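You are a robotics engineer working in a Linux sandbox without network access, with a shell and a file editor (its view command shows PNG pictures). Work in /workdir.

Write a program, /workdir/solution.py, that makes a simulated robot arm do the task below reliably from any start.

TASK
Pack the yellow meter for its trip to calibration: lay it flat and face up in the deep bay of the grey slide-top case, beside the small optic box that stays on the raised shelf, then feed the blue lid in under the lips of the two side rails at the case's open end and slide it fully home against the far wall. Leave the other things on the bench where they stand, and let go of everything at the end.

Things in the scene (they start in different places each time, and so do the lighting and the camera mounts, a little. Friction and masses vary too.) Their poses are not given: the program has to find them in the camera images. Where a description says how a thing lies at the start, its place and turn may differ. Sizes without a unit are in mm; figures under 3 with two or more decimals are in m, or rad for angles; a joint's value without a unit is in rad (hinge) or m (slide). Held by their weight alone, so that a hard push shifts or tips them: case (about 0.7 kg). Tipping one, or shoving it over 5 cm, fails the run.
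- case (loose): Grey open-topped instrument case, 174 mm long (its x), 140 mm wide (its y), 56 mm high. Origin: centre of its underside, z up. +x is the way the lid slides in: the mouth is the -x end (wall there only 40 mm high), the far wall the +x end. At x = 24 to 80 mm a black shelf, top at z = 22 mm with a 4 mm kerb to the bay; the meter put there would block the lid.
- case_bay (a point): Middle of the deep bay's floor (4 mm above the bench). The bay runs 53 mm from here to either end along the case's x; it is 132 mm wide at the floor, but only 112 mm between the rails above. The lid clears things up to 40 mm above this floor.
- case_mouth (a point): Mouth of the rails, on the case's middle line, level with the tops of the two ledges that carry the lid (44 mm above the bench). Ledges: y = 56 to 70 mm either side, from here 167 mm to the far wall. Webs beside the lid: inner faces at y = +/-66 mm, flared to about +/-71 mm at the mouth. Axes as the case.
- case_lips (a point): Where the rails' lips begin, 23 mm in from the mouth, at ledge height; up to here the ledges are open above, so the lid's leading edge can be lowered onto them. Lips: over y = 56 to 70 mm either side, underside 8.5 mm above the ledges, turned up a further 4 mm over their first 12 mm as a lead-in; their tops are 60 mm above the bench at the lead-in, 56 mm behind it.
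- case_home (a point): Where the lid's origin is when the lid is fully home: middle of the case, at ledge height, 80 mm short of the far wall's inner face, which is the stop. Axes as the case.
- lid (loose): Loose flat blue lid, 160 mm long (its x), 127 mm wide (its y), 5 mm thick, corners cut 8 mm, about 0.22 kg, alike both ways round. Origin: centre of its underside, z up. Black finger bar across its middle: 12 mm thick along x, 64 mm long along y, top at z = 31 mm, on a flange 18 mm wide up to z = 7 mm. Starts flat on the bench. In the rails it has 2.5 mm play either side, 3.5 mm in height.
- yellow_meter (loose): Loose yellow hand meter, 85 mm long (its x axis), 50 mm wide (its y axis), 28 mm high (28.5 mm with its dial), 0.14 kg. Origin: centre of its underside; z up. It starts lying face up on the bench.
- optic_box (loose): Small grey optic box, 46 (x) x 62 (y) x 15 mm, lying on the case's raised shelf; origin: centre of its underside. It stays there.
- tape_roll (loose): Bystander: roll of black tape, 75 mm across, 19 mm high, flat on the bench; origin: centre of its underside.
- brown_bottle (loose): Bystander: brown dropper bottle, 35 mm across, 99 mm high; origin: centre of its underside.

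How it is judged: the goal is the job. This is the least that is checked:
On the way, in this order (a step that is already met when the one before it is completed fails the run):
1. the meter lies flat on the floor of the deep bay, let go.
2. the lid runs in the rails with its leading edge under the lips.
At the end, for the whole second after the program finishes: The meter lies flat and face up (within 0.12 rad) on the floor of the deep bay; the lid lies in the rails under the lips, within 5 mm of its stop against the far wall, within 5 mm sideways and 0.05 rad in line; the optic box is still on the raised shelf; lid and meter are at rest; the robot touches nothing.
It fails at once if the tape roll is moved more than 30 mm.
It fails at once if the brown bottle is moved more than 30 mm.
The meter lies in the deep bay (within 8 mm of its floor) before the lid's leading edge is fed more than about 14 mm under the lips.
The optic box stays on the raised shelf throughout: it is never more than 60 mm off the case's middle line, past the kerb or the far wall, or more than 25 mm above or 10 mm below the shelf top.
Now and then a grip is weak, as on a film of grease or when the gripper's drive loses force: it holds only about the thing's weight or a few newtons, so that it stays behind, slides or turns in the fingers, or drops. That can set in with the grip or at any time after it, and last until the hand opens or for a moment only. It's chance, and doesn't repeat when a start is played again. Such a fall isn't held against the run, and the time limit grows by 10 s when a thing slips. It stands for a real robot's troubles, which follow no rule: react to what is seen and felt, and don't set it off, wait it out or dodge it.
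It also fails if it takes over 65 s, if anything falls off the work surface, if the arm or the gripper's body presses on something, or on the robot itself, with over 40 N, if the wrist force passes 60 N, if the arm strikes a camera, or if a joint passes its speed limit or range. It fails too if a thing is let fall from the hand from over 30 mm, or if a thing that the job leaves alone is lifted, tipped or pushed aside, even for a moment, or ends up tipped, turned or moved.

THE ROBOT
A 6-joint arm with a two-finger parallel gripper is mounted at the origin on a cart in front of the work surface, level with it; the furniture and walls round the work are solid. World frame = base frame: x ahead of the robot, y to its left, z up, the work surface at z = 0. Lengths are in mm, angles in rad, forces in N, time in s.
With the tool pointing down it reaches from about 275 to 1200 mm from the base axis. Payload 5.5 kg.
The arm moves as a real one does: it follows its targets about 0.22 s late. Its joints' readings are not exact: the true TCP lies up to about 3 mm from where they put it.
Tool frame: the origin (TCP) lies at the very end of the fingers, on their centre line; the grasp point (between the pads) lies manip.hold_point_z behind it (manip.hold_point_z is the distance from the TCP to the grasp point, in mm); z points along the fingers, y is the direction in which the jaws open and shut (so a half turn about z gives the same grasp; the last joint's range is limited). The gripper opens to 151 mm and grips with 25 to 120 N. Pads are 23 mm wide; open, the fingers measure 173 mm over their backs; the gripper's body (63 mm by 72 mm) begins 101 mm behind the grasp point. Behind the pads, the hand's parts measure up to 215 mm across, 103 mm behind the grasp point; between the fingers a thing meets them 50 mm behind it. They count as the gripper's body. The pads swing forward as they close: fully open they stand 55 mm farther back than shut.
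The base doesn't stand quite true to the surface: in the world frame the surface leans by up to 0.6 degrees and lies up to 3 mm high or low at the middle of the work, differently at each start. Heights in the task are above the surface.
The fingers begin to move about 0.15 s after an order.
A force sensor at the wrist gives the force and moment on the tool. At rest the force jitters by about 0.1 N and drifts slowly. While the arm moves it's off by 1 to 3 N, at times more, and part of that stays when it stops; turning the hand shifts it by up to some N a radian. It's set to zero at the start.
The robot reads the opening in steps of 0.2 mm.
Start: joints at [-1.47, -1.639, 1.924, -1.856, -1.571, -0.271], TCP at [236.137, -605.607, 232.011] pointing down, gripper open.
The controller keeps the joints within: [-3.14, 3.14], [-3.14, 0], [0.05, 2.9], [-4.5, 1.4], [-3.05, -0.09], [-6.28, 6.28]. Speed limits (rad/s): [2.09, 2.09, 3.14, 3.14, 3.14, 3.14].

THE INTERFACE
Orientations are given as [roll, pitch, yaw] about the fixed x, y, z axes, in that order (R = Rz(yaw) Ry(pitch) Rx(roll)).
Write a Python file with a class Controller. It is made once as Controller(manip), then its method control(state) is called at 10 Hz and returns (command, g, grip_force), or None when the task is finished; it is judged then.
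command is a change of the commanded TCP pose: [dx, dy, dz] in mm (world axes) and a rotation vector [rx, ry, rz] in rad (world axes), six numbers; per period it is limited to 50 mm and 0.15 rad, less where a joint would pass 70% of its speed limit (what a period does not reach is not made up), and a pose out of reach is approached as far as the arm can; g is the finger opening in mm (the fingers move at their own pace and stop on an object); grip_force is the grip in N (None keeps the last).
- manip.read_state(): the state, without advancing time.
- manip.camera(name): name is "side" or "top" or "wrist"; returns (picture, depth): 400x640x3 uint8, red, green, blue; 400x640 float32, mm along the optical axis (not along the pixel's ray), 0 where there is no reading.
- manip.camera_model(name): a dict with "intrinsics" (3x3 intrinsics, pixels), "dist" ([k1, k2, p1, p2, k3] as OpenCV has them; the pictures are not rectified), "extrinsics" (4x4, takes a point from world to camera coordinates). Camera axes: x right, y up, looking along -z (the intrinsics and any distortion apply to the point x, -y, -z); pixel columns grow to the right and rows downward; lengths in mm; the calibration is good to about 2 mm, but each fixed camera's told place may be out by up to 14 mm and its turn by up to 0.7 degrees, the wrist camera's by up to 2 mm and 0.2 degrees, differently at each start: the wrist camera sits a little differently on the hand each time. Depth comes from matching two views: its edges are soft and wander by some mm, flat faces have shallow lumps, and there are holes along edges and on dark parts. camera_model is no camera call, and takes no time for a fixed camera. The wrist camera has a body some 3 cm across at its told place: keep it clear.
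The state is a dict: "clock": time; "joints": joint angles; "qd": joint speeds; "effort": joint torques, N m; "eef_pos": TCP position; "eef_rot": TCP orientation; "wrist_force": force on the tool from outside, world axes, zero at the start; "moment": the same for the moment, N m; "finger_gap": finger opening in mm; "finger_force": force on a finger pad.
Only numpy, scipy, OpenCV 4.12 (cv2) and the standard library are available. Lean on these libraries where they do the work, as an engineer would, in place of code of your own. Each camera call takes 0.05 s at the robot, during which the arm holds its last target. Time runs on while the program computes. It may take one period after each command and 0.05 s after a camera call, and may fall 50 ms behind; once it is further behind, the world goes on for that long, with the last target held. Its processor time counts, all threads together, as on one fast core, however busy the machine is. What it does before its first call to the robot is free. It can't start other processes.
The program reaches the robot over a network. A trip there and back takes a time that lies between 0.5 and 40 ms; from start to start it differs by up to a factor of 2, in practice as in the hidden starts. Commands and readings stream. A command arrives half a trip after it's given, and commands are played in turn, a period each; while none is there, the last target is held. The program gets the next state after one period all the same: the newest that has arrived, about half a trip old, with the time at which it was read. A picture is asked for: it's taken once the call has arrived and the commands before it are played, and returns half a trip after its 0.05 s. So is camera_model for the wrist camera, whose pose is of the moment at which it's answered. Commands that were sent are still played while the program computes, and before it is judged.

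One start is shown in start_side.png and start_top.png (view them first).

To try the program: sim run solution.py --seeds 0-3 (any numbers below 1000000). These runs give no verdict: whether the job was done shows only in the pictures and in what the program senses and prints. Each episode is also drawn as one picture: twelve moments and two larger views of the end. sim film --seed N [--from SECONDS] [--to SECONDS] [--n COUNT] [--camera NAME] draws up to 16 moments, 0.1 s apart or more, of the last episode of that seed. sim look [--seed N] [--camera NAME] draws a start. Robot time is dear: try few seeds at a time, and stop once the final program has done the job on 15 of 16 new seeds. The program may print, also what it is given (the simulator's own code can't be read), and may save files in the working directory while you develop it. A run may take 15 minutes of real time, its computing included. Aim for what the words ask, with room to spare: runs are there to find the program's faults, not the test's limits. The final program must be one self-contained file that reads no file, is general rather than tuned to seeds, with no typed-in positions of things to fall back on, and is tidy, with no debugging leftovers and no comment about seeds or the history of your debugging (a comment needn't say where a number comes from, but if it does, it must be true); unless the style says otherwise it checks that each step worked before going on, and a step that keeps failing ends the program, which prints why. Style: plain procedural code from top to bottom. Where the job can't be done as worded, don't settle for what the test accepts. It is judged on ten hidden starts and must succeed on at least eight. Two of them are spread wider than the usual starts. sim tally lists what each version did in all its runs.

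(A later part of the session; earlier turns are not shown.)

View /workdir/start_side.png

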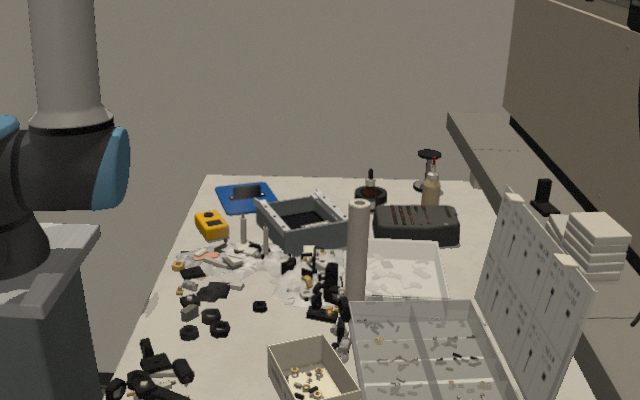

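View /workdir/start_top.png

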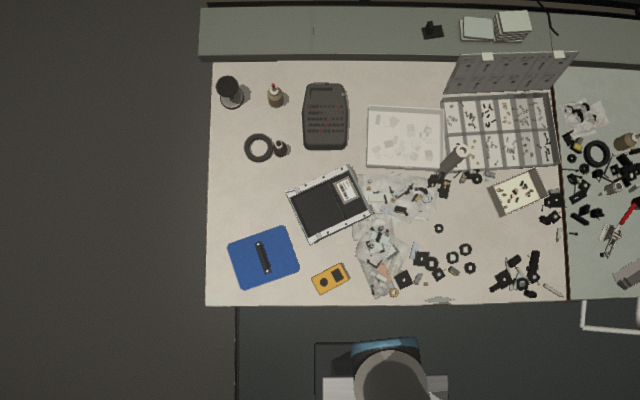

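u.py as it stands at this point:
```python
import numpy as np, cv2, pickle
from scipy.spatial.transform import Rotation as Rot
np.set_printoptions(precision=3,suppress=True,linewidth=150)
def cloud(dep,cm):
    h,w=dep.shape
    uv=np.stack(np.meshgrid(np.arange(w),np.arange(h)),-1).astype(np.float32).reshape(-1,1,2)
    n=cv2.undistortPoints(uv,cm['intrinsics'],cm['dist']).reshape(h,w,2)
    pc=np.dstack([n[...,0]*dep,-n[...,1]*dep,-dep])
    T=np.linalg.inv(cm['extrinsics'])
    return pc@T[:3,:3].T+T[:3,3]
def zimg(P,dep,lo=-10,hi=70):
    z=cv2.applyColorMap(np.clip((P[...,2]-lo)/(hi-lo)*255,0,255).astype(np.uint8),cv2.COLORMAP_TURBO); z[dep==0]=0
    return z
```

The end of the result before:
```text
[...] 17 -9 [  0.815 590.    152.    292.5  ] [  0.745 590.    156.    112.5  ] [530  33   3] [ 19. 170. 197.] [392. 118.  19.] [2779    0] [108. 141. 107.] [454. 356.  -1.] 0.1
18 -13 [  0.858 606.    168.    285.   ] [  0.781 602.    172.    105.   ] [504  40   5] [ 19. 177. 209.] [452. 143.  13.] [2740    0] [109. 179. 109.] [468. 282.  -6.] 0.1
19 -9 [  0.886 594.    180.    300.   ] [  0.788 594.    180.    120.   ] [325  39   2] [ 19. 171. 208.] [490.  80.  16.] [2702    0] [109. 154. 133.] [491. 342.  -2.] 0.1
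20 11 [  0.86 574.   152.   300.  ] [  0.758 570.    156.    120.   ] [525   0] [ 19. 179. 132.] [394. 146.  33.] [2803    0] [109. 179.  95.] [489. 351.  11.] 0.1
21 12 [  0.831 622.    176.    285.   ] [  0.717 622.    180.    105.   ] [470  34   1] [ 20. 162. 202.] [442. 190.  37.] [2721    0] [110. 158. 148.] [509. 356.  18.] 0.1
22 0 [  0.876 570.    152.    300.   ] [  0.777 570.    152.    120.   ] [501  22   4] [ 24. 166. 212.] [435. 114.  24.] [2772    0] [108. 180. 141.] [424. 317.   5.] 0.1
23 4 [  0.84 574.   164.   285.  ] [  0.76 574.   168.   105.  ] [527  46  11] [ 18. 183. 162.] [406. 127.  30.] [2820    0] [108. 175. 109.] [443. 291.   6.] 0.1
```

```bash
cd /workdir; cat > probe1.py <<'E'
import numpy as np, pickle, cv2, hashlib
from scipy.spatial.transform import Rotation as Rot
E
sed -n '/^def cloud/,/^def zimg/p' u.py | head -n -1 >> probe1.py; sed -n '/^CELL/,/^if __name/p' c.py | head -n -1 >> probe1.py; cat >> probe1.py <<'E'
def down(y): return Rot.from_euler('xyz',[np.pi,0,y])
class Controller:
    def __init__(s,m): s.m=m; s.gen=None; s.g=151; s.log=[]
    def control(s,st):
        s.st=st
        if s.gen is None:
            s.p=st['eef_pos'].copy(); s.R=Rot.from_euler('xyz',st['eef_rot']); s.gen=s.run()
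        s.log.append((st,s.p.copy(),s.R.as_euler('xyz'),s.g))
        return next(s.gen,None)
    def move(s,p,R,v=400):
        p0,R0=s.p.copy(),s.R; d=np.array(p)-p0; w=(R*R0.inv()).as_rotvec()
        n=int(np.ceil(max(np.linalg.norm(d)/v*15,np.linalg.norm(w)/1.3*15,3)))
        for k in range(1,n+1):
            f=lambda u:u*u*(3-2*u); a=f(k/n)-f((k-1)/n)
            s.p=s.p+a*d; s.R=Rot.from_rotvec(a*w)*s.R
            yield np.r_[a*d,a*w],s.g,60
    def wait(s,n):
        for _ in range(n): yield np.zeros(6),s.g,60
    def snap(s,name):
        s.D[name]=(s.m.camera('wrist'),s.m.camera_model('wrist'),s.m.read_state())
    def run(s):
        (im,dep),cm=s.m.camera('top'),s.m.camera_model('top'); s.D={}
        h=hashlib.md5(cm['extrinsics'].tobytes()).hexdigest()[:6]
        H,z0=maps(im,dep,cm); _,x,y,a=coarse(H)[0]; a=np.radians(a-360)
        hsv=cv2.cvtColor(im,cv2.COLOR_RGB2HSV);P=cloud(dep,cm);o=[]
        for m in ((hsv[...,0]>=15)&(hsv[...,0]<=35)&(hsv[...,1]>140)&(hsv[...,2]>50),(hsv[...,0]>=100)&(hsv[...,0]<=120)&(hsv[...,1]>120)&(hsv[...,2]>30)):
            m=m&(P[...,2]<80)&(P[...,2]>-30)&(dep>0); o.append(np.median(P[m],0))
        s.D['coarse']=(x,y,a,o)
        R=down(a+np.pi/2)
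        yield from s.move([450,-100,230],down(0))
        yield from s.move([x,y,130],R); yield from s.wait(6); s.snap('case')
        yield from s.move([*o[0][:2],90],R); yield from s.wait(6); s.snap('meter')
        yield from s.move([*o[1][:2],110],R); yield from s.wait(6); s.snap('lid')
        if h=='d1d851':
            for g in (110,75,50,30,12,0):
                s.g=g; yield from s.wait(9); s.snap(f'g{g}'); s.D[f's{g}']=(s.m.camera('side'),s.m.camera_model('side'))
        s.D['log']=s.log
        pickle.dump(s.D,open(f'/workdir/d/w_{h}.pkl','wb'))
E
for s in 0 6 12 20; do sim run probe1.py --seeds $s; done
awk '/seed/{gsub(":","",$2); system("mv d/w_"$NF".pkl d/w"$2".pkl 2>/dev/null")}' seeds.txt
python3 -c "
from u import *
rows=[]
for s in (0,6,12,20):
    D=pickle.load(open(f'd/w{s}.pkl','rb'))
    rows.append(np.hstack([D[n][0][0][...,::-1] for n in ('case','meter','lid')]))
cv2.imwrite('m.png',np.vstack(rows))
"
```

View /workdir/m.png

```text
seed 0: ran (14.81 s, 0.08 s of it while the program computed)
  peaks (forces smoothed over 0.04 s; joint_speed as a share of its limit): {'wrist_N': 1.84, 'joint_speed': 0.34}
seed 0 drawn, picture: /workdir/pics/film_26_0.png
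1 run
seed 6: ran (8.63 s, 0.09 s of it while the program computed)
  peaks (forces smoothed over 0.04 s; joint_speed as a share of its limit): {'wrist_N': 1.78, 'joint_speed': 0.35}
seed 6 drawn, picture: /workdir/pics/film_27_6.png
1 run
seed 12: ran (7.97 s, 0.09 s of it while the program computed)
  peaks (forces smoothed over 0.04 s; joint_speed as a share of its limit): {'wrist_N': 1.74, 'joint_speed': 0.33}
seed 12 drawn, picture: /workdir/pics/film_28_12.png
1 run
seed 20: ran (8.4 s, 0.09 s of it while the program computed)
  peaks (forces smoothed over 0.04 s; joint_speed as a share of its limit): {'wrist_N': 2.01, 'joint_speed': 0.33}
seed 20 drawn, picture: /workdir/pics/film_29_20.png
1 run
```

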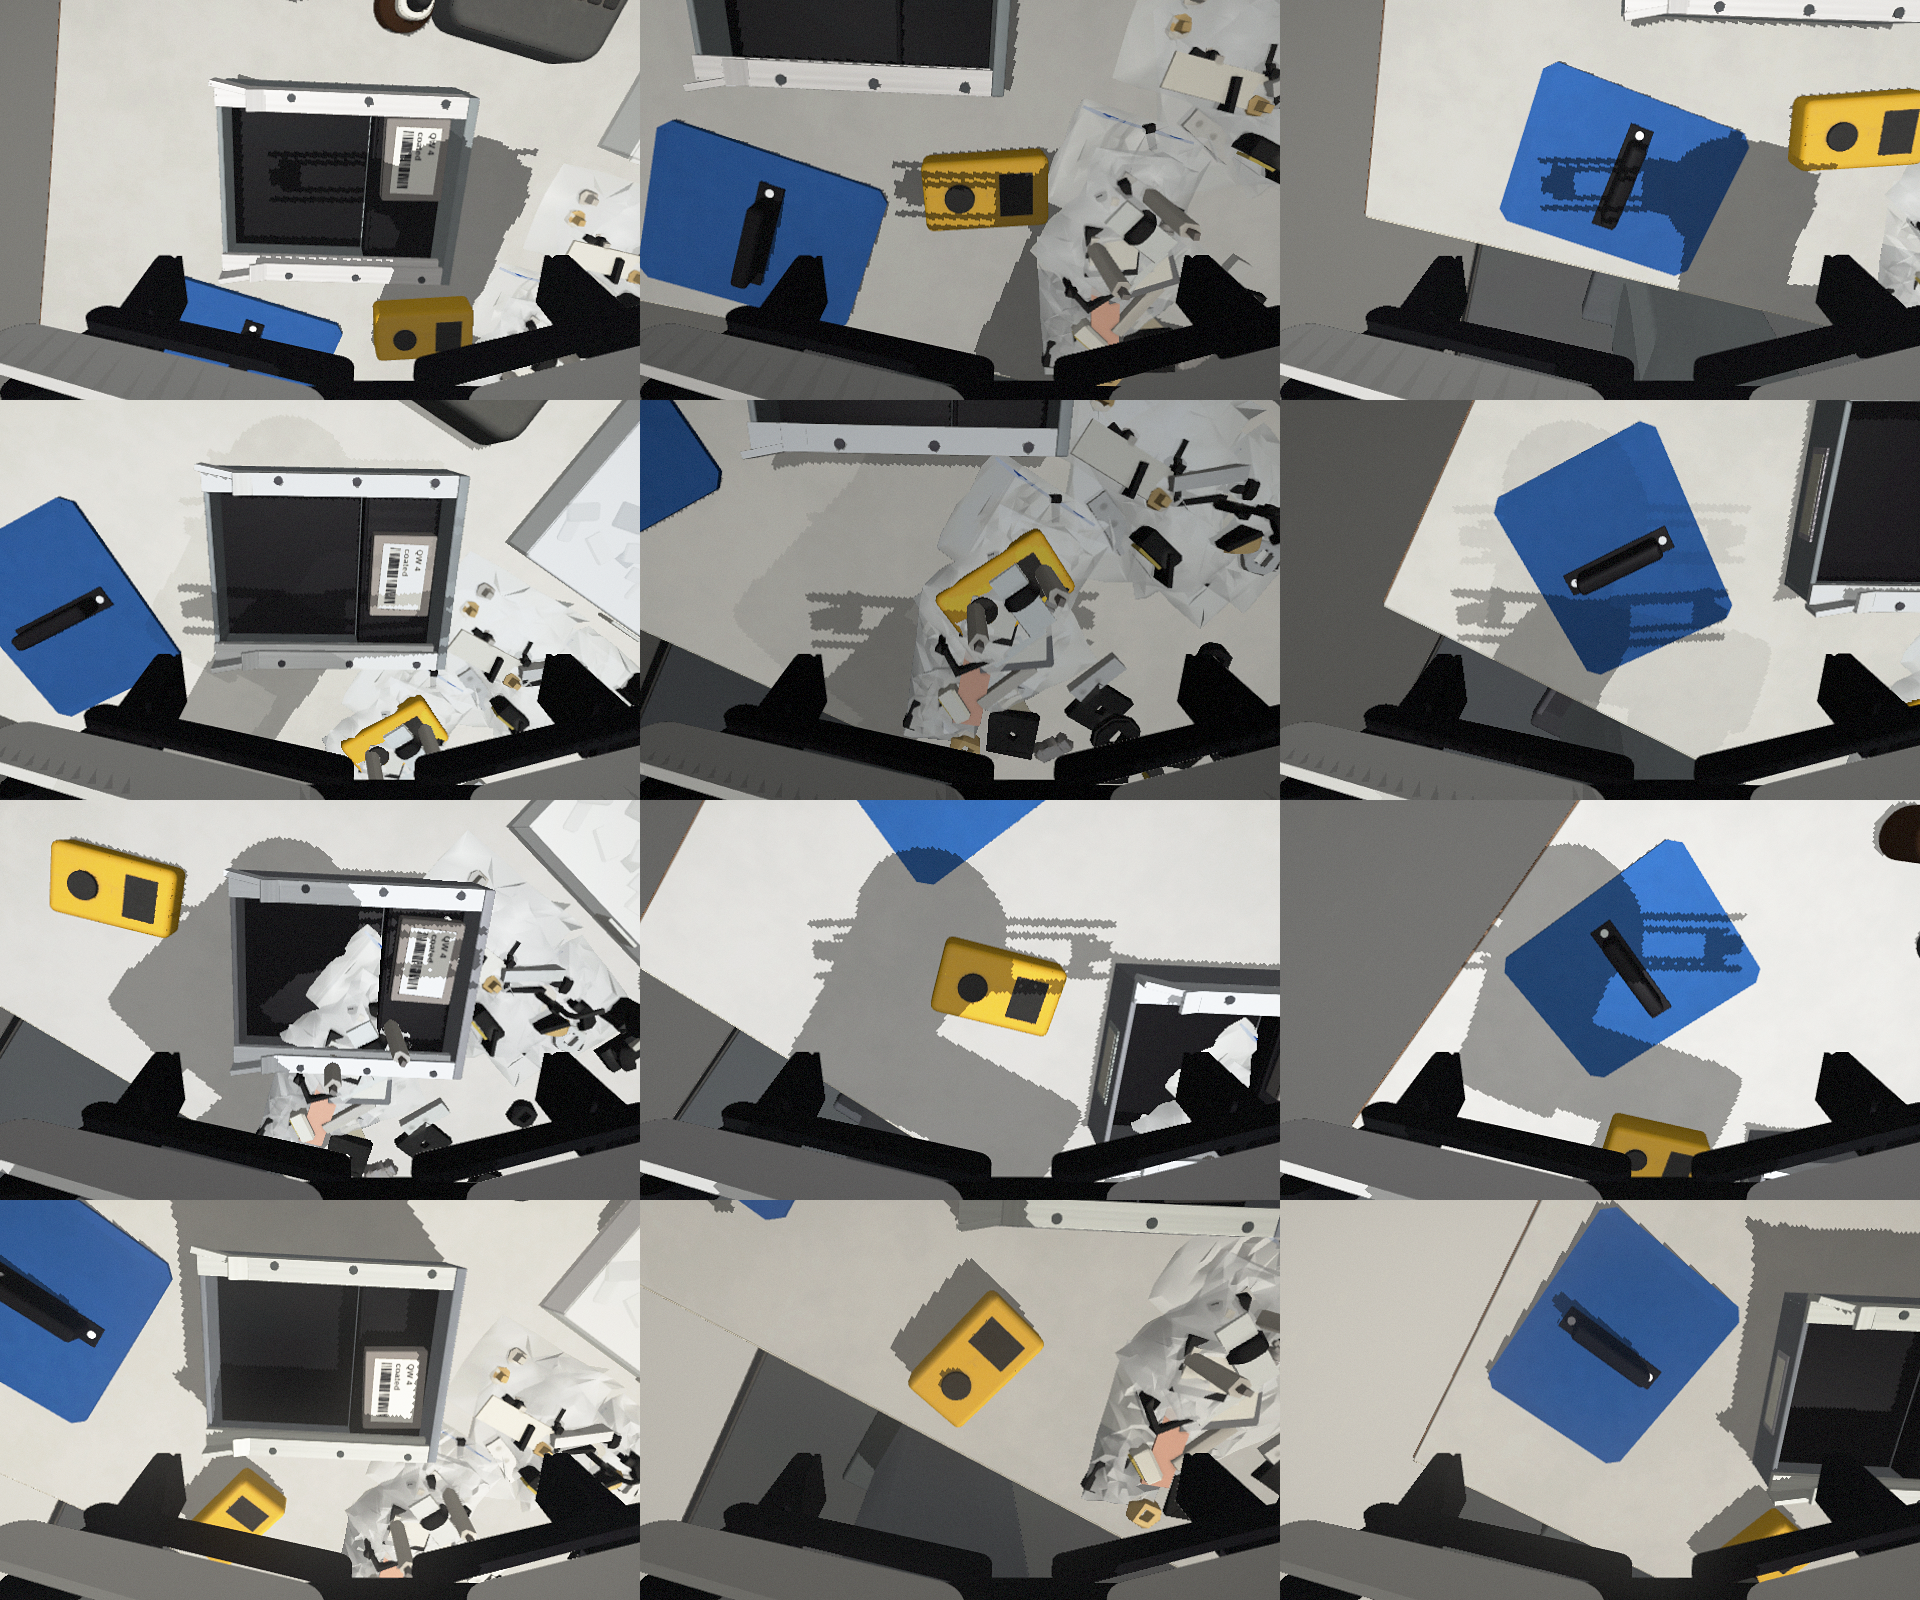

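```bash
cd /workdir; cat > w.py <<'E'
from u import *
def proj(P,cm):
    Q=P.reshape(-1,3)@cm['extrinsics'][:3,:3].T+cm['extrinsics'][:3,3]
    x,y=Q[:,0]/-Q[:,2],Q[:,1]/Q[:,2];k=1+cm['dist'][0]*(x*x+y*y);K=cm['intrinsics']
    return np.stack([K[0,0]*x*k+K[0,2],K[1,1]*y*k+K[1,2]],-1).reshape(*P.shape[:-1],2).astype(np.float32)
def plane(P,dep):
    Q=P[::4,::4][(dep[::4,::4]>0)&(abs(P[::4,::4,2])<12)]; A=np.c_[Q[:,:2]-[550,200],np.ones(len(Q))]
    c=np.array([0,0,np.percentile(Q[:,2],30)])
    for t in (4,2.5,1.5,1,1):
        k=abs(A@c-Q[:,2])<t; c=np.linalg.lstsq(A[k],Q[k,2],rcond=None)[0]
    return c,k.sum(),(A[k]@c-Q[k,2]).std()
if __name__=='__main__':
  T=[]
  for s in (0,6,12,20):
    D=pickle.load(open(f'd/w{s}.pkl','rb'))
    for n in ('lid','meter','case'):
        (im,dep),cm,st=D[n];P=cloud(dep,cm);c,k,sd=plane(P,dep);print(s,n,c*[57.3,57.3,1],k,sd)
    x,y,a,_=D['coarse'];X,Y=np.meshgrid(np.arange(-110,110,.25),np.arange(85,-85,-.25))
    W=np.dstack([x+np.cos(a)*X-np.sin(a)*Y,y+np.sin(a)*X+np.cos(a)*Y,X*0+56+c[2]])
    P[...,2]-=(P[...,:2]-[550,200])@c[:2]+c[2]
    uv=proj(W,cm);T.append(np.hstack([cv2.remap(i,uv,None,cv2.INTER_CUBIC) for i in (im[...,::-1].copy(),zimg(P,dep,-5,65))]))
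  cv2.imwrite('m.png',np.vstack(T[:2]));cv2.imwrite('m2.png',np.vstack(T[2:]))
  D=pickle.load(open(f'd/w0.pkl','rb'))
  for st,p,r,g in D['log']: print(round(st['clock'],2),p.round(1),(st['eef_pos']-p).round(2),(st['eef_rot'][2]-r[2]).round(3),g,st['finger_gap'],st['wrist_force'].round(1),st['finger_force'])
  cv2.imwrite('m3.png',np.vstack([np.hstack([D[f'g{g}'][0][0][...,::-1] for g in (75,50,12)]),np.hstack([cv2.resize(D[f's{g}'][0][0][:200,100:420,::-1],None,fx=2,fy=2) for g in (75,50,12)])]))
E
python3 w.py
```

View /workdir/m.png

View /workdir/m3.png

```text
0 lid [-0.367  0.628  2.051] 4565 0.5215475373525548
0 meter [-0.325  0.694  3.336] 3776 0.5075298111593454
0 case [-0.317  0.658  2.595] 4852 0.5234324424072241
6 lid [-0.729  0.273  2.525] 4113 0.513096168294172
6 meter [-0.66   0.394  4.226] 4325 0.5038226637292876
6 case [-0.752  0.317  3.562] 3694 0.5208778656576848
12 lid [-0.01  -0.085  1.23 ] 5091 0.5119572643214674
12 meter [-0.008 -0.083  1.447] 7202 0.51322434547084
12 case [ 0.097 -0.019  2.665] 3983 0.5229221982568851
20 lid [-0.094 -0.22  -0.698] 3857 0.5070313943826763
20 meter [-0.057 -0.15   0.205] 4381 0.5142705169950553
20 case [-0.017 -0.141  0.476] 3483 0.5153192406761965
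0.0 [ 236.1 -605.6  232. ] [0. 0. 0.] 0.0 151 150.72 [0. 0. 0.] 0.0
0.24 [ 237.5 -602.3  232. ] [-1.35 -3.28  0.01] -0.008 151 150.72 [-0.1 -0.2 -0. ] 0.0
0.34 [ 241.6 -592.7  232. ] [ -4.97 -11.77   0.04] -0.028 151 150.72 [-0.6 -0.4  0.2] 0.0
0.44 [ 248.  -577.6  231.9] [ -9.64 -22.83   0.08] -0.054 151 150.72 [-0.5 -1.1  0.3] 0.0
0.54 [ 256.5 -557.6  231.8] [-14.44 -34.32   0.15] -0.081 151 150.72 [-0.9 -1.  -1. ] 0.0
0.64 [ 266.7 -533.3  231.7] [-18.91 -45.16   0.23] -0.107 151 150.72 [-0.8 -0.   0.2] 0.0
0.74 [ 278.5 -505.4  231.6] [-22.78 -54.9    0.44] -0.13 151 150.72 [-2.  -1.4 -0.1] 0.0
0.84 [ 291.6 -474.5  231.5] [-26.03 -63.25   0.62] -0.15 151 150.72 [-0.7 -1.3  0. ] 0.0
0.94 [ 305.6 -441.4  231.4] [-28.6  -70.15   0.79] -0.166 151 150.72 [-1.  -1.5 -0.8] 0.0
1.04 [ 320.3 -406.6  231.2] [-30.52 -75.56   0.93] -0.179 151 150.72 [-0.2  0.1  0.5] 0.0
1.14 [ 335.4 -370.8  231.1] [-31.79 -79.46   1.03] -0.188 151 150.72 [-0.3  0.3  0.2] 0.0
1.24 [ 350.7 -334.8  230.9] [-32.44 -81.85   1.03] -0.194 151 150.72 [-1.2  0.5 -0.2] 0.0
1.34 [ 365.8 -299.   230.8] [-32.49 -82.74   1.  ] -0.196 151 150.72 [-1.1  0.5 -1.5] 0.0
1.44 [ 380.5 -264.2  230.7] [-31.97 -82.12   0.91] -0.194 151 150.72 [-0.3 -1.2 -0.2] 0.0
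1.54 [ 394.6 -231.1  230.5] [-30.93 -80.     0.78] -0.189 151 150.72 [-0.9  1.2 -0.1] 0.0
1.64 [ 407.6 -200.2  230.4] [-29.37 -76.39   0.67] -0.18 151 150.72 [0.  0.4 1.7] 0.0
1.74 [ 419.4 -172.3  230.3] [-27.3  -71.2    0.52] -0.168 151 150.72 [-0.2  0.6  0.1] 0.0
1.84 [ 429.7 -148.   230.2] [-24.71 -64.48   0.41] -0.152 151 150.72 [-0.1  0.3 -0.3] 0.0
1.94 [ 438.2 -128.   230.1] [-21.53 -56.26   0.34] -0.132 151 150.72 [ 0.9  0.3 -0.4] 0.0
2.04 [ 444.5 -112.9  230.1] [-17.82 -46.4    0.26] -0.109 151 150.72 [ 0.5  0.8 -0.3] 0.0
2.14 [ 448.6 -103.3  230. ] [-13.46 -35.     0.16] -0.082 151 150.72 [-1.   1.3  0.2] 0.0
2.24 [ 450. -100.  230.] [ -8.42 -22.03   0.13] -0.052 151 150.72 [-0.   0.3  0.2] 0.0
2.34 [452.2 -95.7 228.7] [ -6.32 -15.25   1.33] -0.029 151 150.72 [-0.2  0.8 -0. ] 0.0
2.44 [458.4 -83.7 225.1] [ -9.41 -19.87   4.49] -0.023 151 150.72 [-1.  -0.  -0.3] 0.0
2.54 [467.9 -65.1 219.6] [-15.11 -30.57   8.53] -0.027 151 150.72 [-2.1 -1.2  0.4] 0.0
2.64 [480.2 -41.1 212.5] [-21.28 -42.86  12.52] -0.035 151 150.72 [-1.3 -1.3  0.1] 0.0
2.74 [494.6 -12.9 204.1] [-26.83 -54.39  16.08] -0.043 151 150.72 [-0.9 -0.3 -0.9] 0.0
2.84 [510.5  18.3 194.8] [-31.26 -64.06  19.  ] -0.05 151 150.72 [-1.3 -1.3  0.4] 0.0
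2.94 [527.4  51.2 185. ] [-34.41 -71.33  21.21] -0.055 151 150.72 [-0.3 -0.3 -0.1] 0.0
3.04 [544.6  84.8 175. ] [-36.25 -75.95  22.65] -0.058 151 150.72 [-1.2 -0.9  1.1] 0.0
3.14 [561.5 117.7 165.2] [-36.81 -77.76  23.3 ] -0.059 151 150.72 [-0.9 -0.4  0.2] 0.0
3.24 [577.4 148.9 155.9] [-36.06 -76.69  23.11] -0.058 151 150.72 [-0.2 -0.9  0.4] 0.0
3.34 [591.8 177.1 147.5] [-34.05 -72.67  22.03] -0.055 151 150.72 [-0.4 -1.2 -0.6] 0.0
3.44 [604.1 201.1 140.4] [-30.75 -65.72  20.03] -0.049 151 150.72 [-0.7 -0.   0.7] 0.0
3.54 [613.6 219.7 134.9] [-26.13 -55.86  17.1 ] -0.042 151 150.72 [ 0.2 -0.  -1.7] 0.0
3.64 [619.8 231.7 131.3] [-20.19 -43.13  13.23] -0.032 151 150.72 [-1.1  0.4 -1.5] 0.0
3.74 [622. 236. 130.] [-12.86 -27.61   8.47] -0.021 151 150.72 [-0.4  0.3 -0.5] 0.0
3.84 [622. 236. 130.] [ -6.44 -13.96   4.24] -0.01 151 150.72 [ 0.1  0.9 -0.1] 0.0
3.94 [622. 236. 130.] [-2.92 -6.33  1.93] -0.005 151 150.72 [-0.7  0.6 -0.8] 0.0
4.04 [622. 236. 130.] [-1.29 -2.73  0.79] -0.002 151 150.72 [-0.7 -0.   0.1] 0.0
4.14 [622. 236. 130.] [-0.54 -1.15  0.33] -0.001 151 150.72 [-0.8 -0.6 -0.2] 0.0
4.24 [622. 236. 130.] [-0.23 -0.49  0.13] -0.0 151 150.72 [-0.7 -0.5  0.1] 0.0
4.34 [622. 236. 130.] [-0.09 -0.2   0.06] -0.0 151 150.72 [-0.8 -0.5 -0.2] 0.0
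4.53 [615.3 229.9 127.8] [6.66 5.89 2.22] -0.0 151 150.72 [-0.3  0.  -0. ] 0.0
4.62 [597.9 214.1 122.1] [21.93 19.74  7.27] -0.0 151 150.72 [0.6 0.4 0.3] 0.0
4.72 [574.2 192.6 114.3] [38.18 34.25 12.68] 0.0 151 150.72 [0.7 0.9 0.4] 0.0
4.83 [548.4 169.1 105.7] [49.78 44.25 16.68] 0.0 151 150.72 [ 0.5  0.7 -0.4] 0.0
4.92 [524.6 147.5  97.9] [53.73 47.2  18.22] 0.0 151 150.72 [0.  0.2 0.8] 0.0
5.03 [507.3 131.7  92.2] [48.68 42.17 16.74] 0.0 151 150.72 [-0.5 -0.9 -0.4] 0.0
5.12 [500.6 125.6  90. ] [34.01 28.97 11.91] 0.0 151 150.72 [-3.3 -1.6 -1.1] 0.0
5.22 [500.6 125.6  90. ] [17.56 14.68  6.28] -0.0 151 150.72 [-1.3 -2.5 -0.5] 0.0
5.33 [500.6 125.6  90. ] [7.94 6.61 2.88] -0.0 151 150.72 [-1.8 -1.1 -1. ] 0.0
5.42 [500.6 125.6  90. ] [3.47 2.83 1.31] -0.0 151 150.72 [-1.4 -0.7 -0.4] 0.0
5.53 [500.6 125.6  90. ] [1.46 1.19 0.55] -0.0 151 150.72 [-1.  -0.7  0.1] 0.0
5.62 [500.6 125.6  90. ] [0.61 0.49 0.24] -0.0 151 150.72 [-1.  -0.3 -0. ] 0.0
5.72 [500.6 125.6  90. ] [0.26 0.2  0.1 ] -0.0 151 150.72 [-0.6 -0.5  0.1] 0.0
5.91 [496.1 133.9  91.1] [ 4.4  -8.01 -1.07] 0.0 151 150.72 [-0.4 -0.9 -0.1] 0.0
6.01 [484.7 155.1  94. ] [ 14.39 -26.69  -3.59] -0.0 151 150.72 [ 0.  -1.5 -0. ] 0.0
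6.11 [469.1 184.2  97.9] [ 25.22 -46.37  -6.24] -0.0 151 150.72 [ 0.2 -2.  -0. ] 0.0
6.21 [452.1 215.9 102.1] [ 33.09 -60.09  -8.12] -0.001 151 150.72 [-0.9 -2.3  0.2] 0.0
6.31 [436.4 244.9 106. ] [ 36.09 -64.46  -8.72] -0.0 151 150.72 [-1.5 -1.9 -0.2] 0.0
6.41 [425.  266.2 108.9] [ 33.09 -58.06  -7.87] -0.0 151 150.72 [-1.2 -0.1 -0.1] 0.0
6.51 [420.6 274.4 110. ] [ 23.5  -40.31  -5.48] 0.0 151 150.72 [-3.1  0.4 -0.3] 0.0
6.61 [420.6 274.4 110. ] [ 12.46 -20.7   -2.8 ] 0.0 151 150.72 [-2.   1.   0.1] 0.0
6.71 [420.6 274.4 110. ] [ 5.77 -9.39 -1.25] 0.001 151 150.72 [-0.7  0.7  0.6] 0.0
6.81 [420.6 274.4 110. ] [ 2.52 -4.04 -0.53] 0.0 151 150.72 [-1.  -0.3 -0.1] 0.0
6.91 [420.6 274.4 110. ] [ 1.06 -1.7  -0.22] 0.0 151 150.72 [-1.2 -0.   0.3] 0.0
7.01 [420.6 274.4 110. ] [ 0.44 -0.71 -0.09] 0.0 151 150.72 [-0.9 -0.5  0. ] 0.0
7.11 [420.6 274.4 110. ] [ 0.19 -0.29 -0.03] 0.0 151 150.72 [-1.  -0.3 -0.1] 0.0
7.29 [420.6 274.4 110. ] [ 0.04 -0.06 -0.  ] -0.0 110 150.72 [-0.9 -0.3 -0.2] 0.0
7.39 [420.6 274.4 110. ] [ 0.03 -0.03  0.01] -0.0 110 148.032 [-0.8 -0.4 -0. ] 0.0
7.49 [420.6 274.4 110. ] [ 0.01 -0.01  0.  ] 0.0 110 136.512 [-0.8 -0.4 -0.1] 0.0
7.59 [420.6 274.4 110. ] [ 0.   -0.    0.01] 0.0 110 121.536 [-0.7 -0.4 -0.1] 0.0
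7.69 [420.6 274.4 110. ] [-0.01 -0.01 -0.  ] 0.0 110 110.016 [-0.6 -0.3 -0.1] 0.0
7.79 [420.6 274.4 110. ] [ 0.02 -0.    0.02] -0.0 110 110.016 [-0.7 -0.4 -0.1] 0.0
7.89 [420.6 274.4 110. ] [ 0.02 -0.    0.02] -0.0 110 110.016 [-0.6 -0.4 -0.1] 0.0
7.99 [420.6 274.4 110. ] [-0.01 -0.01 -0.  ] -0.0 110 110.016 [-0.7 -0.5 -0.1] 0.0
8.09 [420.6 274.4 110. ] [ 0.   -0.02 -0.  ] -0.0 110 110.016 [-0.7 -0.3 -0.1] 0.0
8.34 [420.6 274.4 110. ] [ 0.   -0.01  0.  ] -0.0 75 110.016 [-0.7 -0.4 -0. ] 0.0
8.44 [420.6 274.4 110. ] [ 0.01 -0.01  0.02] -0.0 75 106.176 [-0.7 -0.3 -0.4] 0.0
8.54 [420.6 274.4 110. ] [-0.   -0.01  0.  ] -0.0 75 90.432 [-0.6 -0.4 -0.3] 0.0
8.64 [420.6 274.4 110. ] [-0.01 -0.01 -0.01] -0.0 75 75.64800000000001 [-0.8 -0.5 -0.2] 0.0
8.74 [420.6 274.4 110. ] [ 0.   -0.01  0.01] -0.0 75 75.072 [-0.7 -0.5 -0. ] 0.0
8.84 [420.6 274.4 110. ] [ 0.   -0.01  0.01] -0.0 75 75.072 [-0.7 -0.5 -0. ] 0.0
8.94 [420.6 274.4 110. ] [ 0.01 -0.01  0.01] -0.0 75 75.072 [-0.6 -0.5 -0.1] 0.0
9.04 [420.6 274.4 110. ] [-0. -0.  0.] -0.0 75 75.072 [-0.7 -0.4 -0. ] 0.0
9.14 [420.6 274.4 110. ] [ 0.   -0.    0.01] -0.0 75 75.072 [-0.7 -0.3 -0. ] 0.0
9.39 [420.6 274.4 110. ] [ 0.01 -0.01  0.01] -0.0 50 75.072 [-0.7 -0.3 -0.1] 0.0
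9.49 [420.6 274.4 110. ] [ 0.01 -0.    0.01] 0.0 50 71.232 [-0.7 -0.5 -0.2] 0.0
9.59 [420.6 274.4 110. ] [ 0.   -0.01  0.  ] -0.0 50 55.296 [-0.6 -0.5 -0.3] 0.0
9.69 [420.6 274.4 110. ] [ 0.   -0.01  0.  ] -0.0 50 49.92 [-0.6 -0.4 -0.1] 0.0
9.79 [420.6 274.4 110. ] [ 0.01 -0.01  0.01] -0.0 50 49.92 [-0.7 -0.4 -0.1] 0.0
9.89 [420.6 274.4 110. ] [ 0.01 -0.01  0.01] -0.0 50 49.92 [-0.8 -0.5 -0.1] 0.0
9.99 [420.6 274.4 110. ] [ 0.   -0.01  0.  ] -0.0 50 49.92 [-0.7 -0.5 -0. ] 0.0
10.09 [420.6 274.4 110. ] [ 0.01 -0.    0.01] 0.0 50 49.92 [-0.7 -0.5  0. ] 0.0
10.19 [420.6 274.4 110. ] [ 0.01 -0.01  0.01] -0.0 50 49.92 [-0.6 -0.4  0. ] 0.0
10.45 [420.6 274.4 110. ] [ 0.01 -0.01  0.01] -0.0 30 49.92 [-0.7 -0.5 -0.1] 0.0
10.55 [420.6 274.4 110. ] [ 0.   -0.01  0.01] 0.0 30 46.272 [-0.6 -0.4 -0.2] 0.0
10.65 [420.6 274.4 110. ] [-0.   -0.01 -0.  ] -0.0 30 30.912000000000003 [-0.6 -0.4 -0.1] 0.0
10.75 [420.6 274.4 110. ] [ 0.01 -0.    0.01] -0.0 30 29.951999999999998 [-0.8 -0.4 -0. ] 0.0
10.85 [420.6 274.4 110. ] [0.01 0.   0.01] -0.0 30 29.951999999999998 [-0.7 -0.5 -0.1] 0.0
10.95 [420.6 274.4 110. ] [ 0.01 -0.01  0.  ] -0.0 30 29.951999999999998 [-0.7 -0.5 -0. ] 0.0
11.05 [420.6 274.4 110. ] [ 0.01 -0.    0.01] -0.0 30 29.951999999999998 [-0.7 -0.5 -0. ] 0.0
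11.15 [420.6 274.4 110. ] [ 0.02 -0.    0.02] 0.0 30 29.951999999999998 [-0.7 -0.4 -0.1] 0.0
11.25 [420.6 274.4 110. ] [ 0.01 -0.01  0.  ] -0.0 30 29.951999999999998 [-0.7 -0.5 -0. ] 0.0
11.5 [420.6 274.4 110. ] [ 0.02 -0.01  0.01] -0.0 12 29.951999999999998 [-0.7 -0.4 -0.1] 0.0
11.6 [420.6 274.4 110. ] [ 0.   -0.    0.01] -0.0 12 26.112 [-0.7 -0.5 -0.1] 0.0
11.7 [420.6 274.4 110. ] [ 0.   -0.    0.01] -0.0 12 12.48 [-0.7 -0.5 -0.1] 0.0
11.8 [420.6 274.4 110. ] [ 0.   -0.01  0.  ] 0.0 12 12.096 [-0.6 -0.4  0.1] 0.0
11.9 [420.6 274.4 110. ] [ 0. -0.  0.] -0.0 12 11.904 [-0.6 -0.5 -0.1] 0.0
12.0 [420.6 274.4 110. ] [ 0.02 -0.01  0.02] -0.0 12 11.904 [-0.7 -0.5  0. ] 0.0
12.1 [420.6 274.4 110. ] [ 0.01 -0.01  0.01] -0.0 12 11.904 [-0.7 -0.5 -0.1] 0.0
12.2 [420.6 274.4 110. ] [ 0.   -0.01  0.  ] -0.0 12 11.904 [-0.6 -0.4  0. ] 0.0
12.3 [420.6 274.4 110. ] [ 0.   -0.01  0.01] -0.0 12 11.904 [-0.7 -0.4 -0.1] 0.0
12.55 [420.6 274.4 110. ] [ 0.01 -0.01  0.  ] -0.0 0 11.904 [-0.7 -0.5  0. ] 0.0
12.65 [420.6 274.4 110. ] [ 0.01 -0.01  0.01] -0.0 0 8.256 [-0.6 -0.4 -0. ] 0.0
12.75 [420.6 274.4 110. ] [ 0.   -0.01  0.  ] -0.0 0 0.0 [-0.7 -0.5  0. ] 0.0
12.85 [420.6 274.4 110. ] [ 0.01 -0.    0.01] 0.0 0 0.0 [-0.7 -0.5 -0. ] 0.0
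12.95 [420.6 274.4 110. ] [-0.    0.    0.01] 0.0 0 0.0 [-0.7 -0.4 -0.1] 0.0
13.05 [420.6 274.4 110. ] [ 0.01 -0.01  0.  ] -0.0 0 0.0 [-0.7 -0.5 -0. ] 0.0
13.15 [420.6 274.4 110. ] [ 0.01 -0.01  0.01] -0.0 0 -0.0 [-0.6 -0.5 -0. ] 0.0
13.25 [420.6 274.4 110. ] [ 0.01 -0.01  0.  ] -0.0 0 0.0 [-0.7 -0.5  0.1] 0.0
13.35 [420.6 274.4 110. ] [ 0.   -0.01  0.  ] -0.0 0 0.0 [-0.7 -0.5  0.1] 0.0
```

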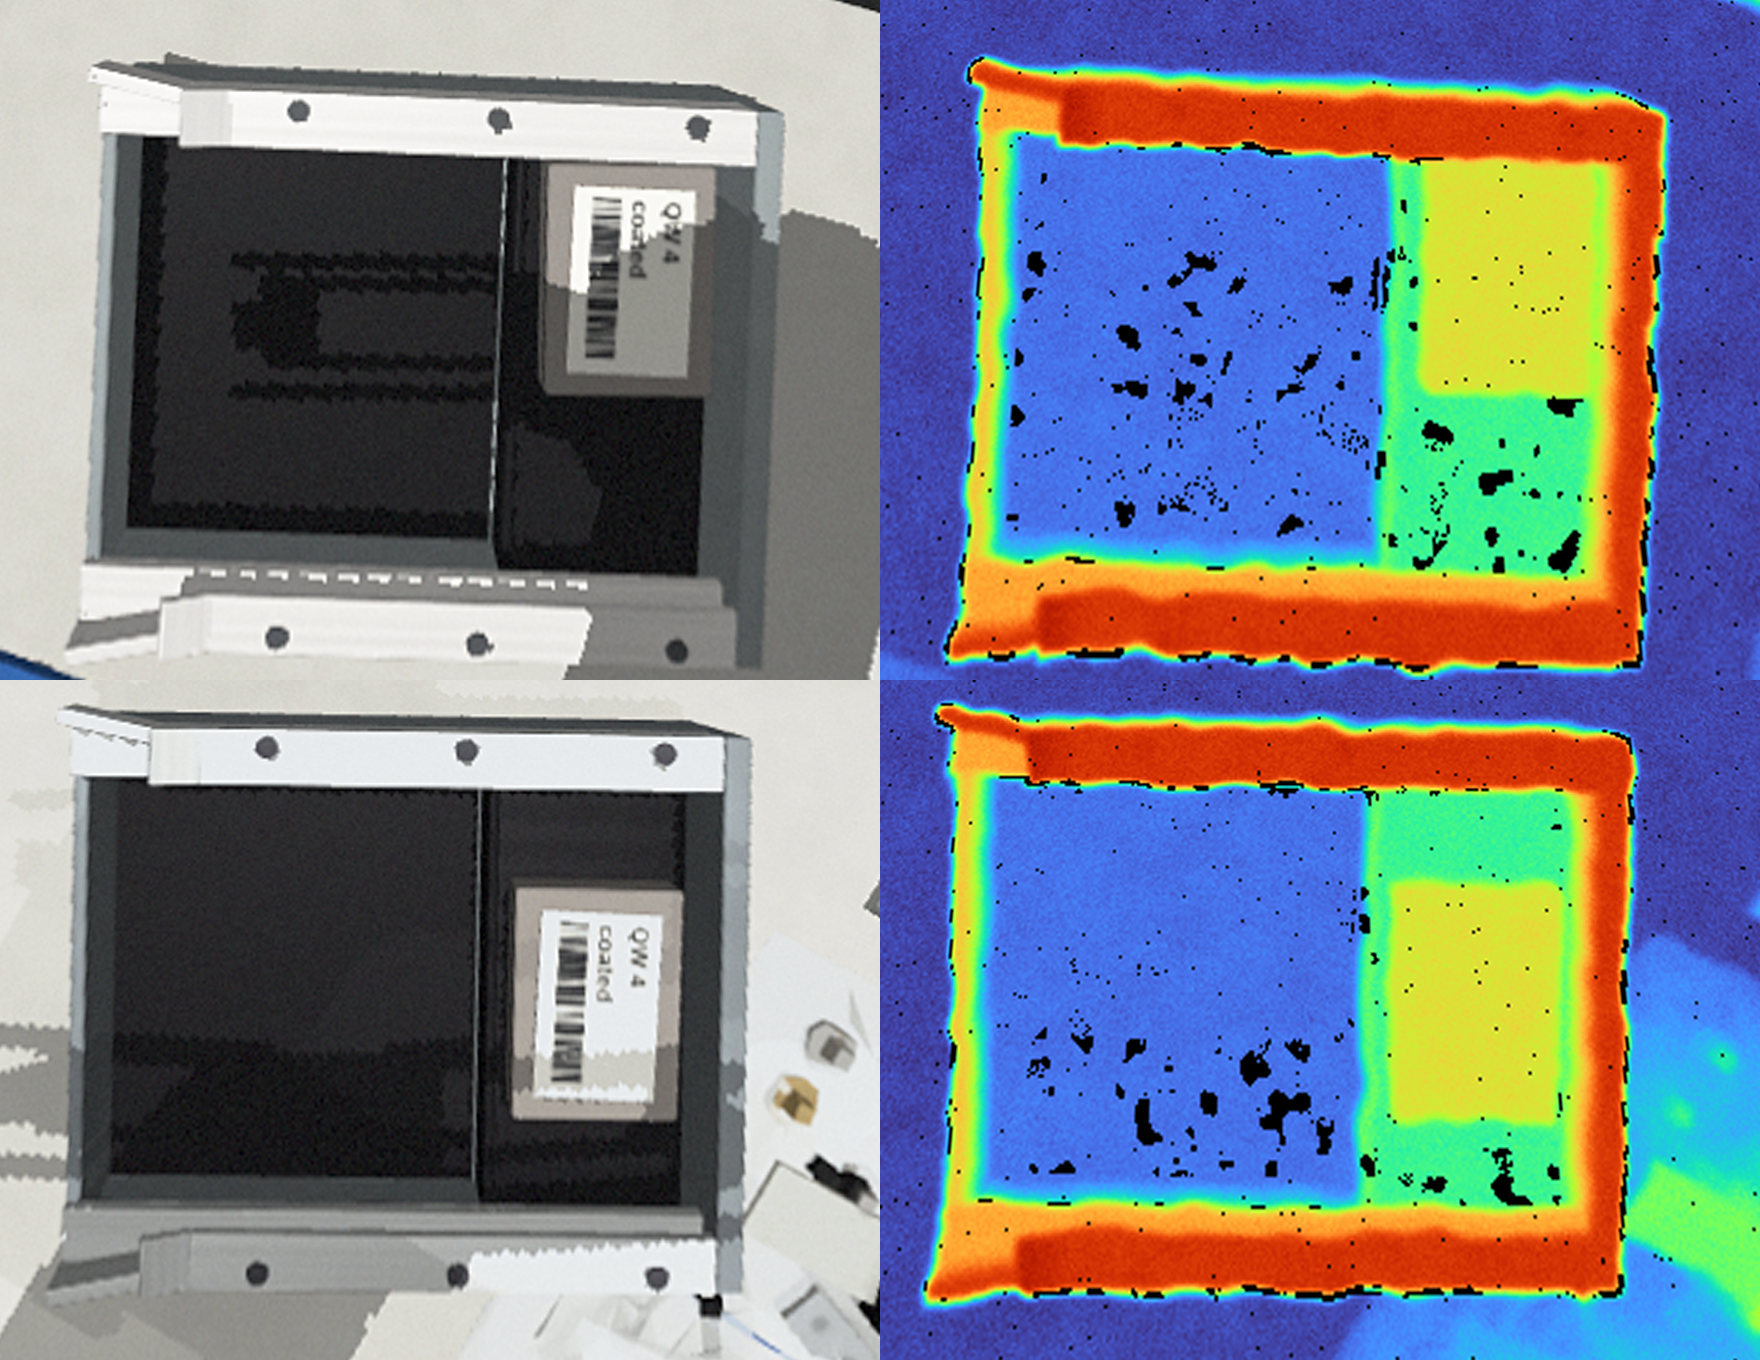

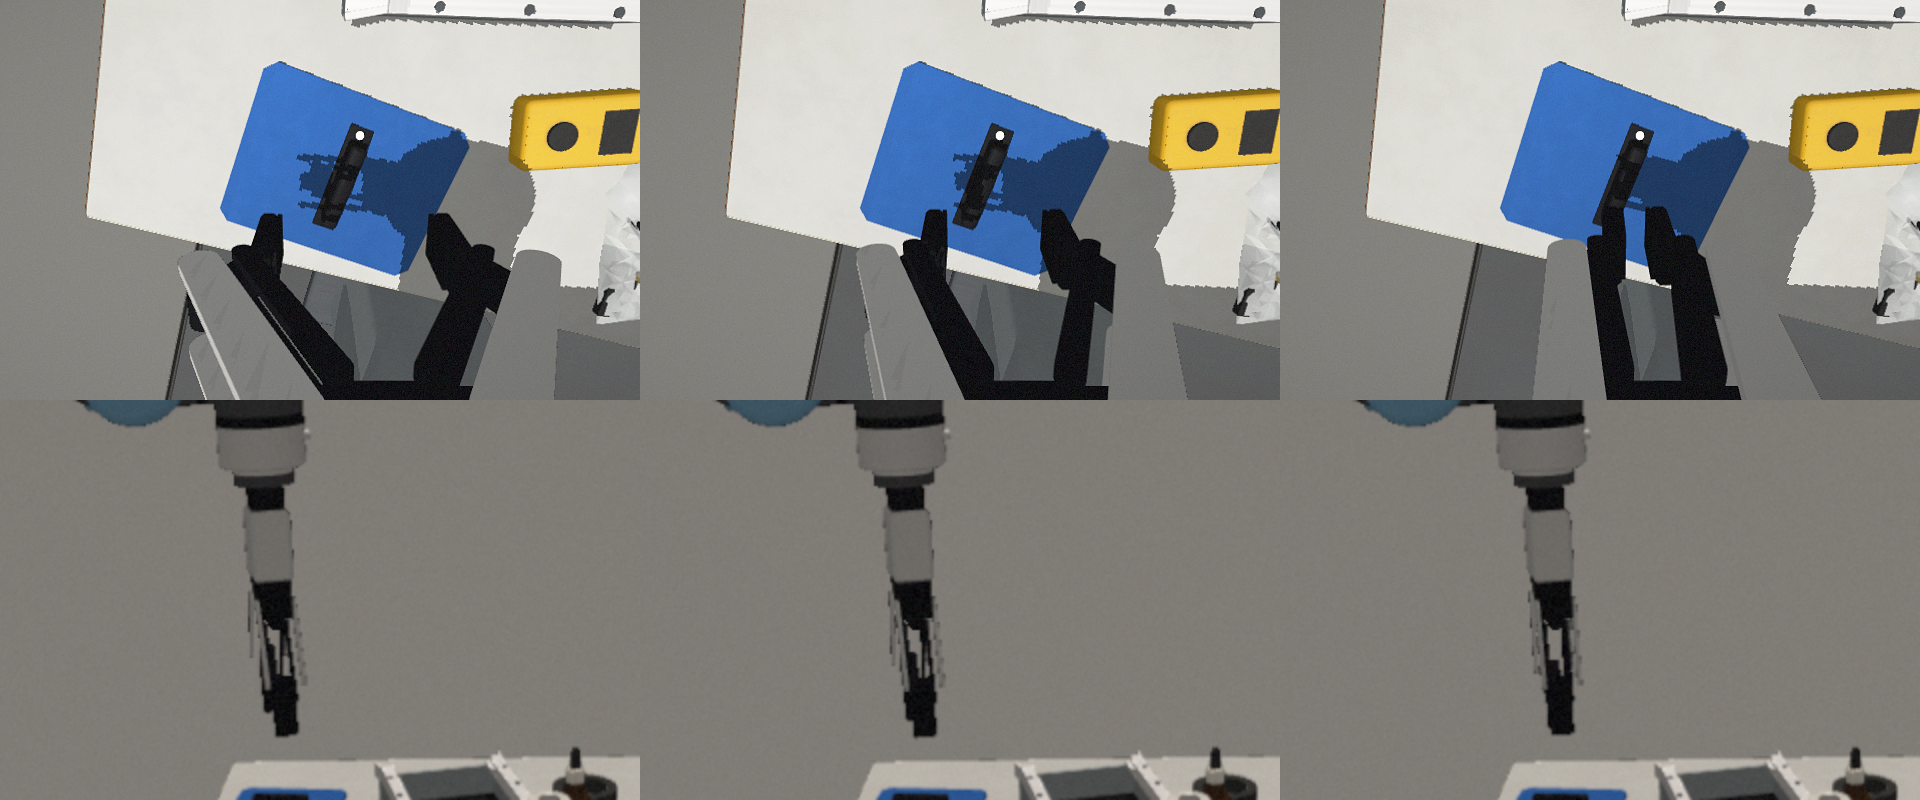

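```bash
cd /workdir; cat > x.py <<'E'
from w import *
D=pickle.load(open('d/w0.pkl','rb'))
I=np.full((3*200,3*500*1+300,3),255,np.uint8)
ims=[]
for g in (110,75,50,12):
    (im,dep),cm,st=D[f'g{g}'];R=Rot.from_euler('xyz',st['eef_rot']).as_matrix()
    P=((cloud(dep,cm)-st['eef_pos'])@R)[dep>0];P=P[(P[:,2]<15)&(abs(P[:,0])<25)]
    print(g,'tip',np.percentile(P[:,2],99.8))
    I=np.full((500,880,3),255,np.uint8)
    for k in range(-110,111,10): cv2.line(I,(440+4*k,0),(440+4*k,499),(200,200,200) if k%50 else (0,0,255))
    for k in range(0,-120,-10): cv2.line(I,(0,460+4*k),(880,460+4*k),(200,200,200) if k%50 else (0,0,255))
    for p in P: cv2.circle(I,(int(440+4*p[1]),int(460+4*p[2])),1,(0,0,0))
    ims.append(I)
cv2.imwrite('m.png',np.vstack([np.hstack(ims[:2]),np.hstack(ims[2:])]))
for s in (0,6,12,20):
    D=pickle.load(open(f'd/w{s}.pkl','rb'))
    (im,dep),cm,st=D['case'];P=cloud(dep,cm);c,k,sd=plane(P,dep)
    x,y,a,_=D['coarse'];X,Y=np.meshgrid(np.arange(-110,110,.5),np.arange(-85,85,.5))
    W=np.dstack([x+np.cos(a)*X-np.sin(a)*Y,y+np.sin(a)*X+np.cos(a)*Y,X*0]);W[...,2]=(W[...,:2]-[550,200])@c[:2]+c[2]+56
    uv=proj(W,cm);g=cv2.remap(im.astype(np.float32).mean(2),uv,None,cv2.INTER_LINEAR)
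    h=cv2.remap(P[...,2].astype(np.float32),uv,None,cv2.INTER_NEAREST)-W[...,2]
    cl=cv2.morphologyEx(g,cv2.MORPH_CLOSE,cv2.getStructuringElement(2,(15,15)))
    m=((g<.6*cl)&(abs(h)<4)).astype(np.uint8)
    n,l,stt,ce=cv2.connectedComponentsWithStats(m)
    pts=np.array([ce[i]*.5-[110,85] for i in range(1,n) if 60<stt[i,4]<150 and stt[i,2]<16 and stt[i,3]<16])
    pts=pts[np.lexsort((pts[:,0],pts[:,1]>0))];print(pts, [stt[i,4] for i in range(1,n) if 60<stt[i,4]<150],np.median(h[abs(h)<3]))
    print(np.linalg.norm(pts[:,None]-pts[None],axis=2))
E
python3 x.py
```

View /workdir/m.png

```text
110 tip -9.934398564526985
75 tip -0.9156079629396771
50 tip 1.81677287882405
12 tip 4.946799340900278
[[-40.745 -73.713]
 [  9.422 -76.01 ]
 [ 59.281 -77.978]
 [-35.409  57.233]
 [ 14.845  54.95 ]
 [ 64.768  53.   ]] [np.int32(89), np.int32(103), np.int32(94), np.int32(65), np.int32(99), np.int32(100), np.int32(88)] -0.1372496638992189
[[  0.     50.22  100.116 131.054 140.158 164.891]
 [ 50.22    0.     49.897 140.583 131.072 140.38 ]
 [100.116  49.897   0.    165.07  140.158 131.092]
 [131.054 140.583 165.07    0.     50.306 100.266]
 [140.158 131.072 140.158  50.306   0.     49.961]
 [164.891 140.38  131.092 100.266  49.961   0.   ]]
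[[-45.838 -63.384]
 [  4.212 -64.103]
 [ 54.394 -64.856]
 [-43.505  67.989]
 [  6.725  67.12 ]
 [ 56.658  66.224]] [np.int32(94), np.int32(92), np.int32(99), np.int32(98), np.int32(100), np.int32(94)] -0.04066356458966425
[[  0.     50.056 100.243 131.394 140.692 165.239]
 [ 50.056   0.     50.187 140.447 131.247 140.485]
 [100.243  50.187   0.    165.022 140.321 131.1  ]
 [131.394 140.447 165.022   0.     50.238 100.179]
 [140.692 131.247 140.321  50.238   0.     49.941]
 [165.239 140.485 131.1   100.179  49.941   0.   ]]
[[-32.258 -67.758]
 [ 17.615 -70.159]
 [ 67.4   -72.463]
 [-26.181  63.021]
 [ 23.781  60.843]
 [ 73.694  58.301]] [np.int32(95), np.int32(91), np.int32(97), np.int32(93), np.int32(89), np.int32(94)] -0.17750558781797565
[[  0.     49.931  99.769 130.92  140.28  164.671]
 [ 49.931   0.     49.838 140.197 131.147 140.167]
 [ 99.769  49.838   0.    164.661 140.261 130.916]
 [130.92  140.197 164.661   0.     50.009  99.986]
 [140.28  131.147 140.261  50.009   0.     49.977]
 [164.671 140.167 130.916  99.986  49.977   0.   ]]
[[-52.423 -54.304]
 [ -2.22  -56.817]
 [ 47.808 -59.483]
 [-45.756  76.936]
 [  4.341  74.312]
 [ 54.355  71.771]] [np.int32(86), np.int32(82), np.int32(84), np.int32(83), np.int32(85), np.int32(86)] -0.023127251012063255
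[[  0.     50.266 100.364 131.409 140.585 165.216]
 [ 50.266   0.     50.099 140.66  131.293 140.484]
 [100.364  50.099   0.    165.421 140.678 131.417]
 [131.409 140.66  165.421   0.     50.166 100.244]
 [140.585 131.293 140.678  50.166   0.     50.079]
 [165.216 140.484 131.417 100.244  50.079   0.   ]]
```

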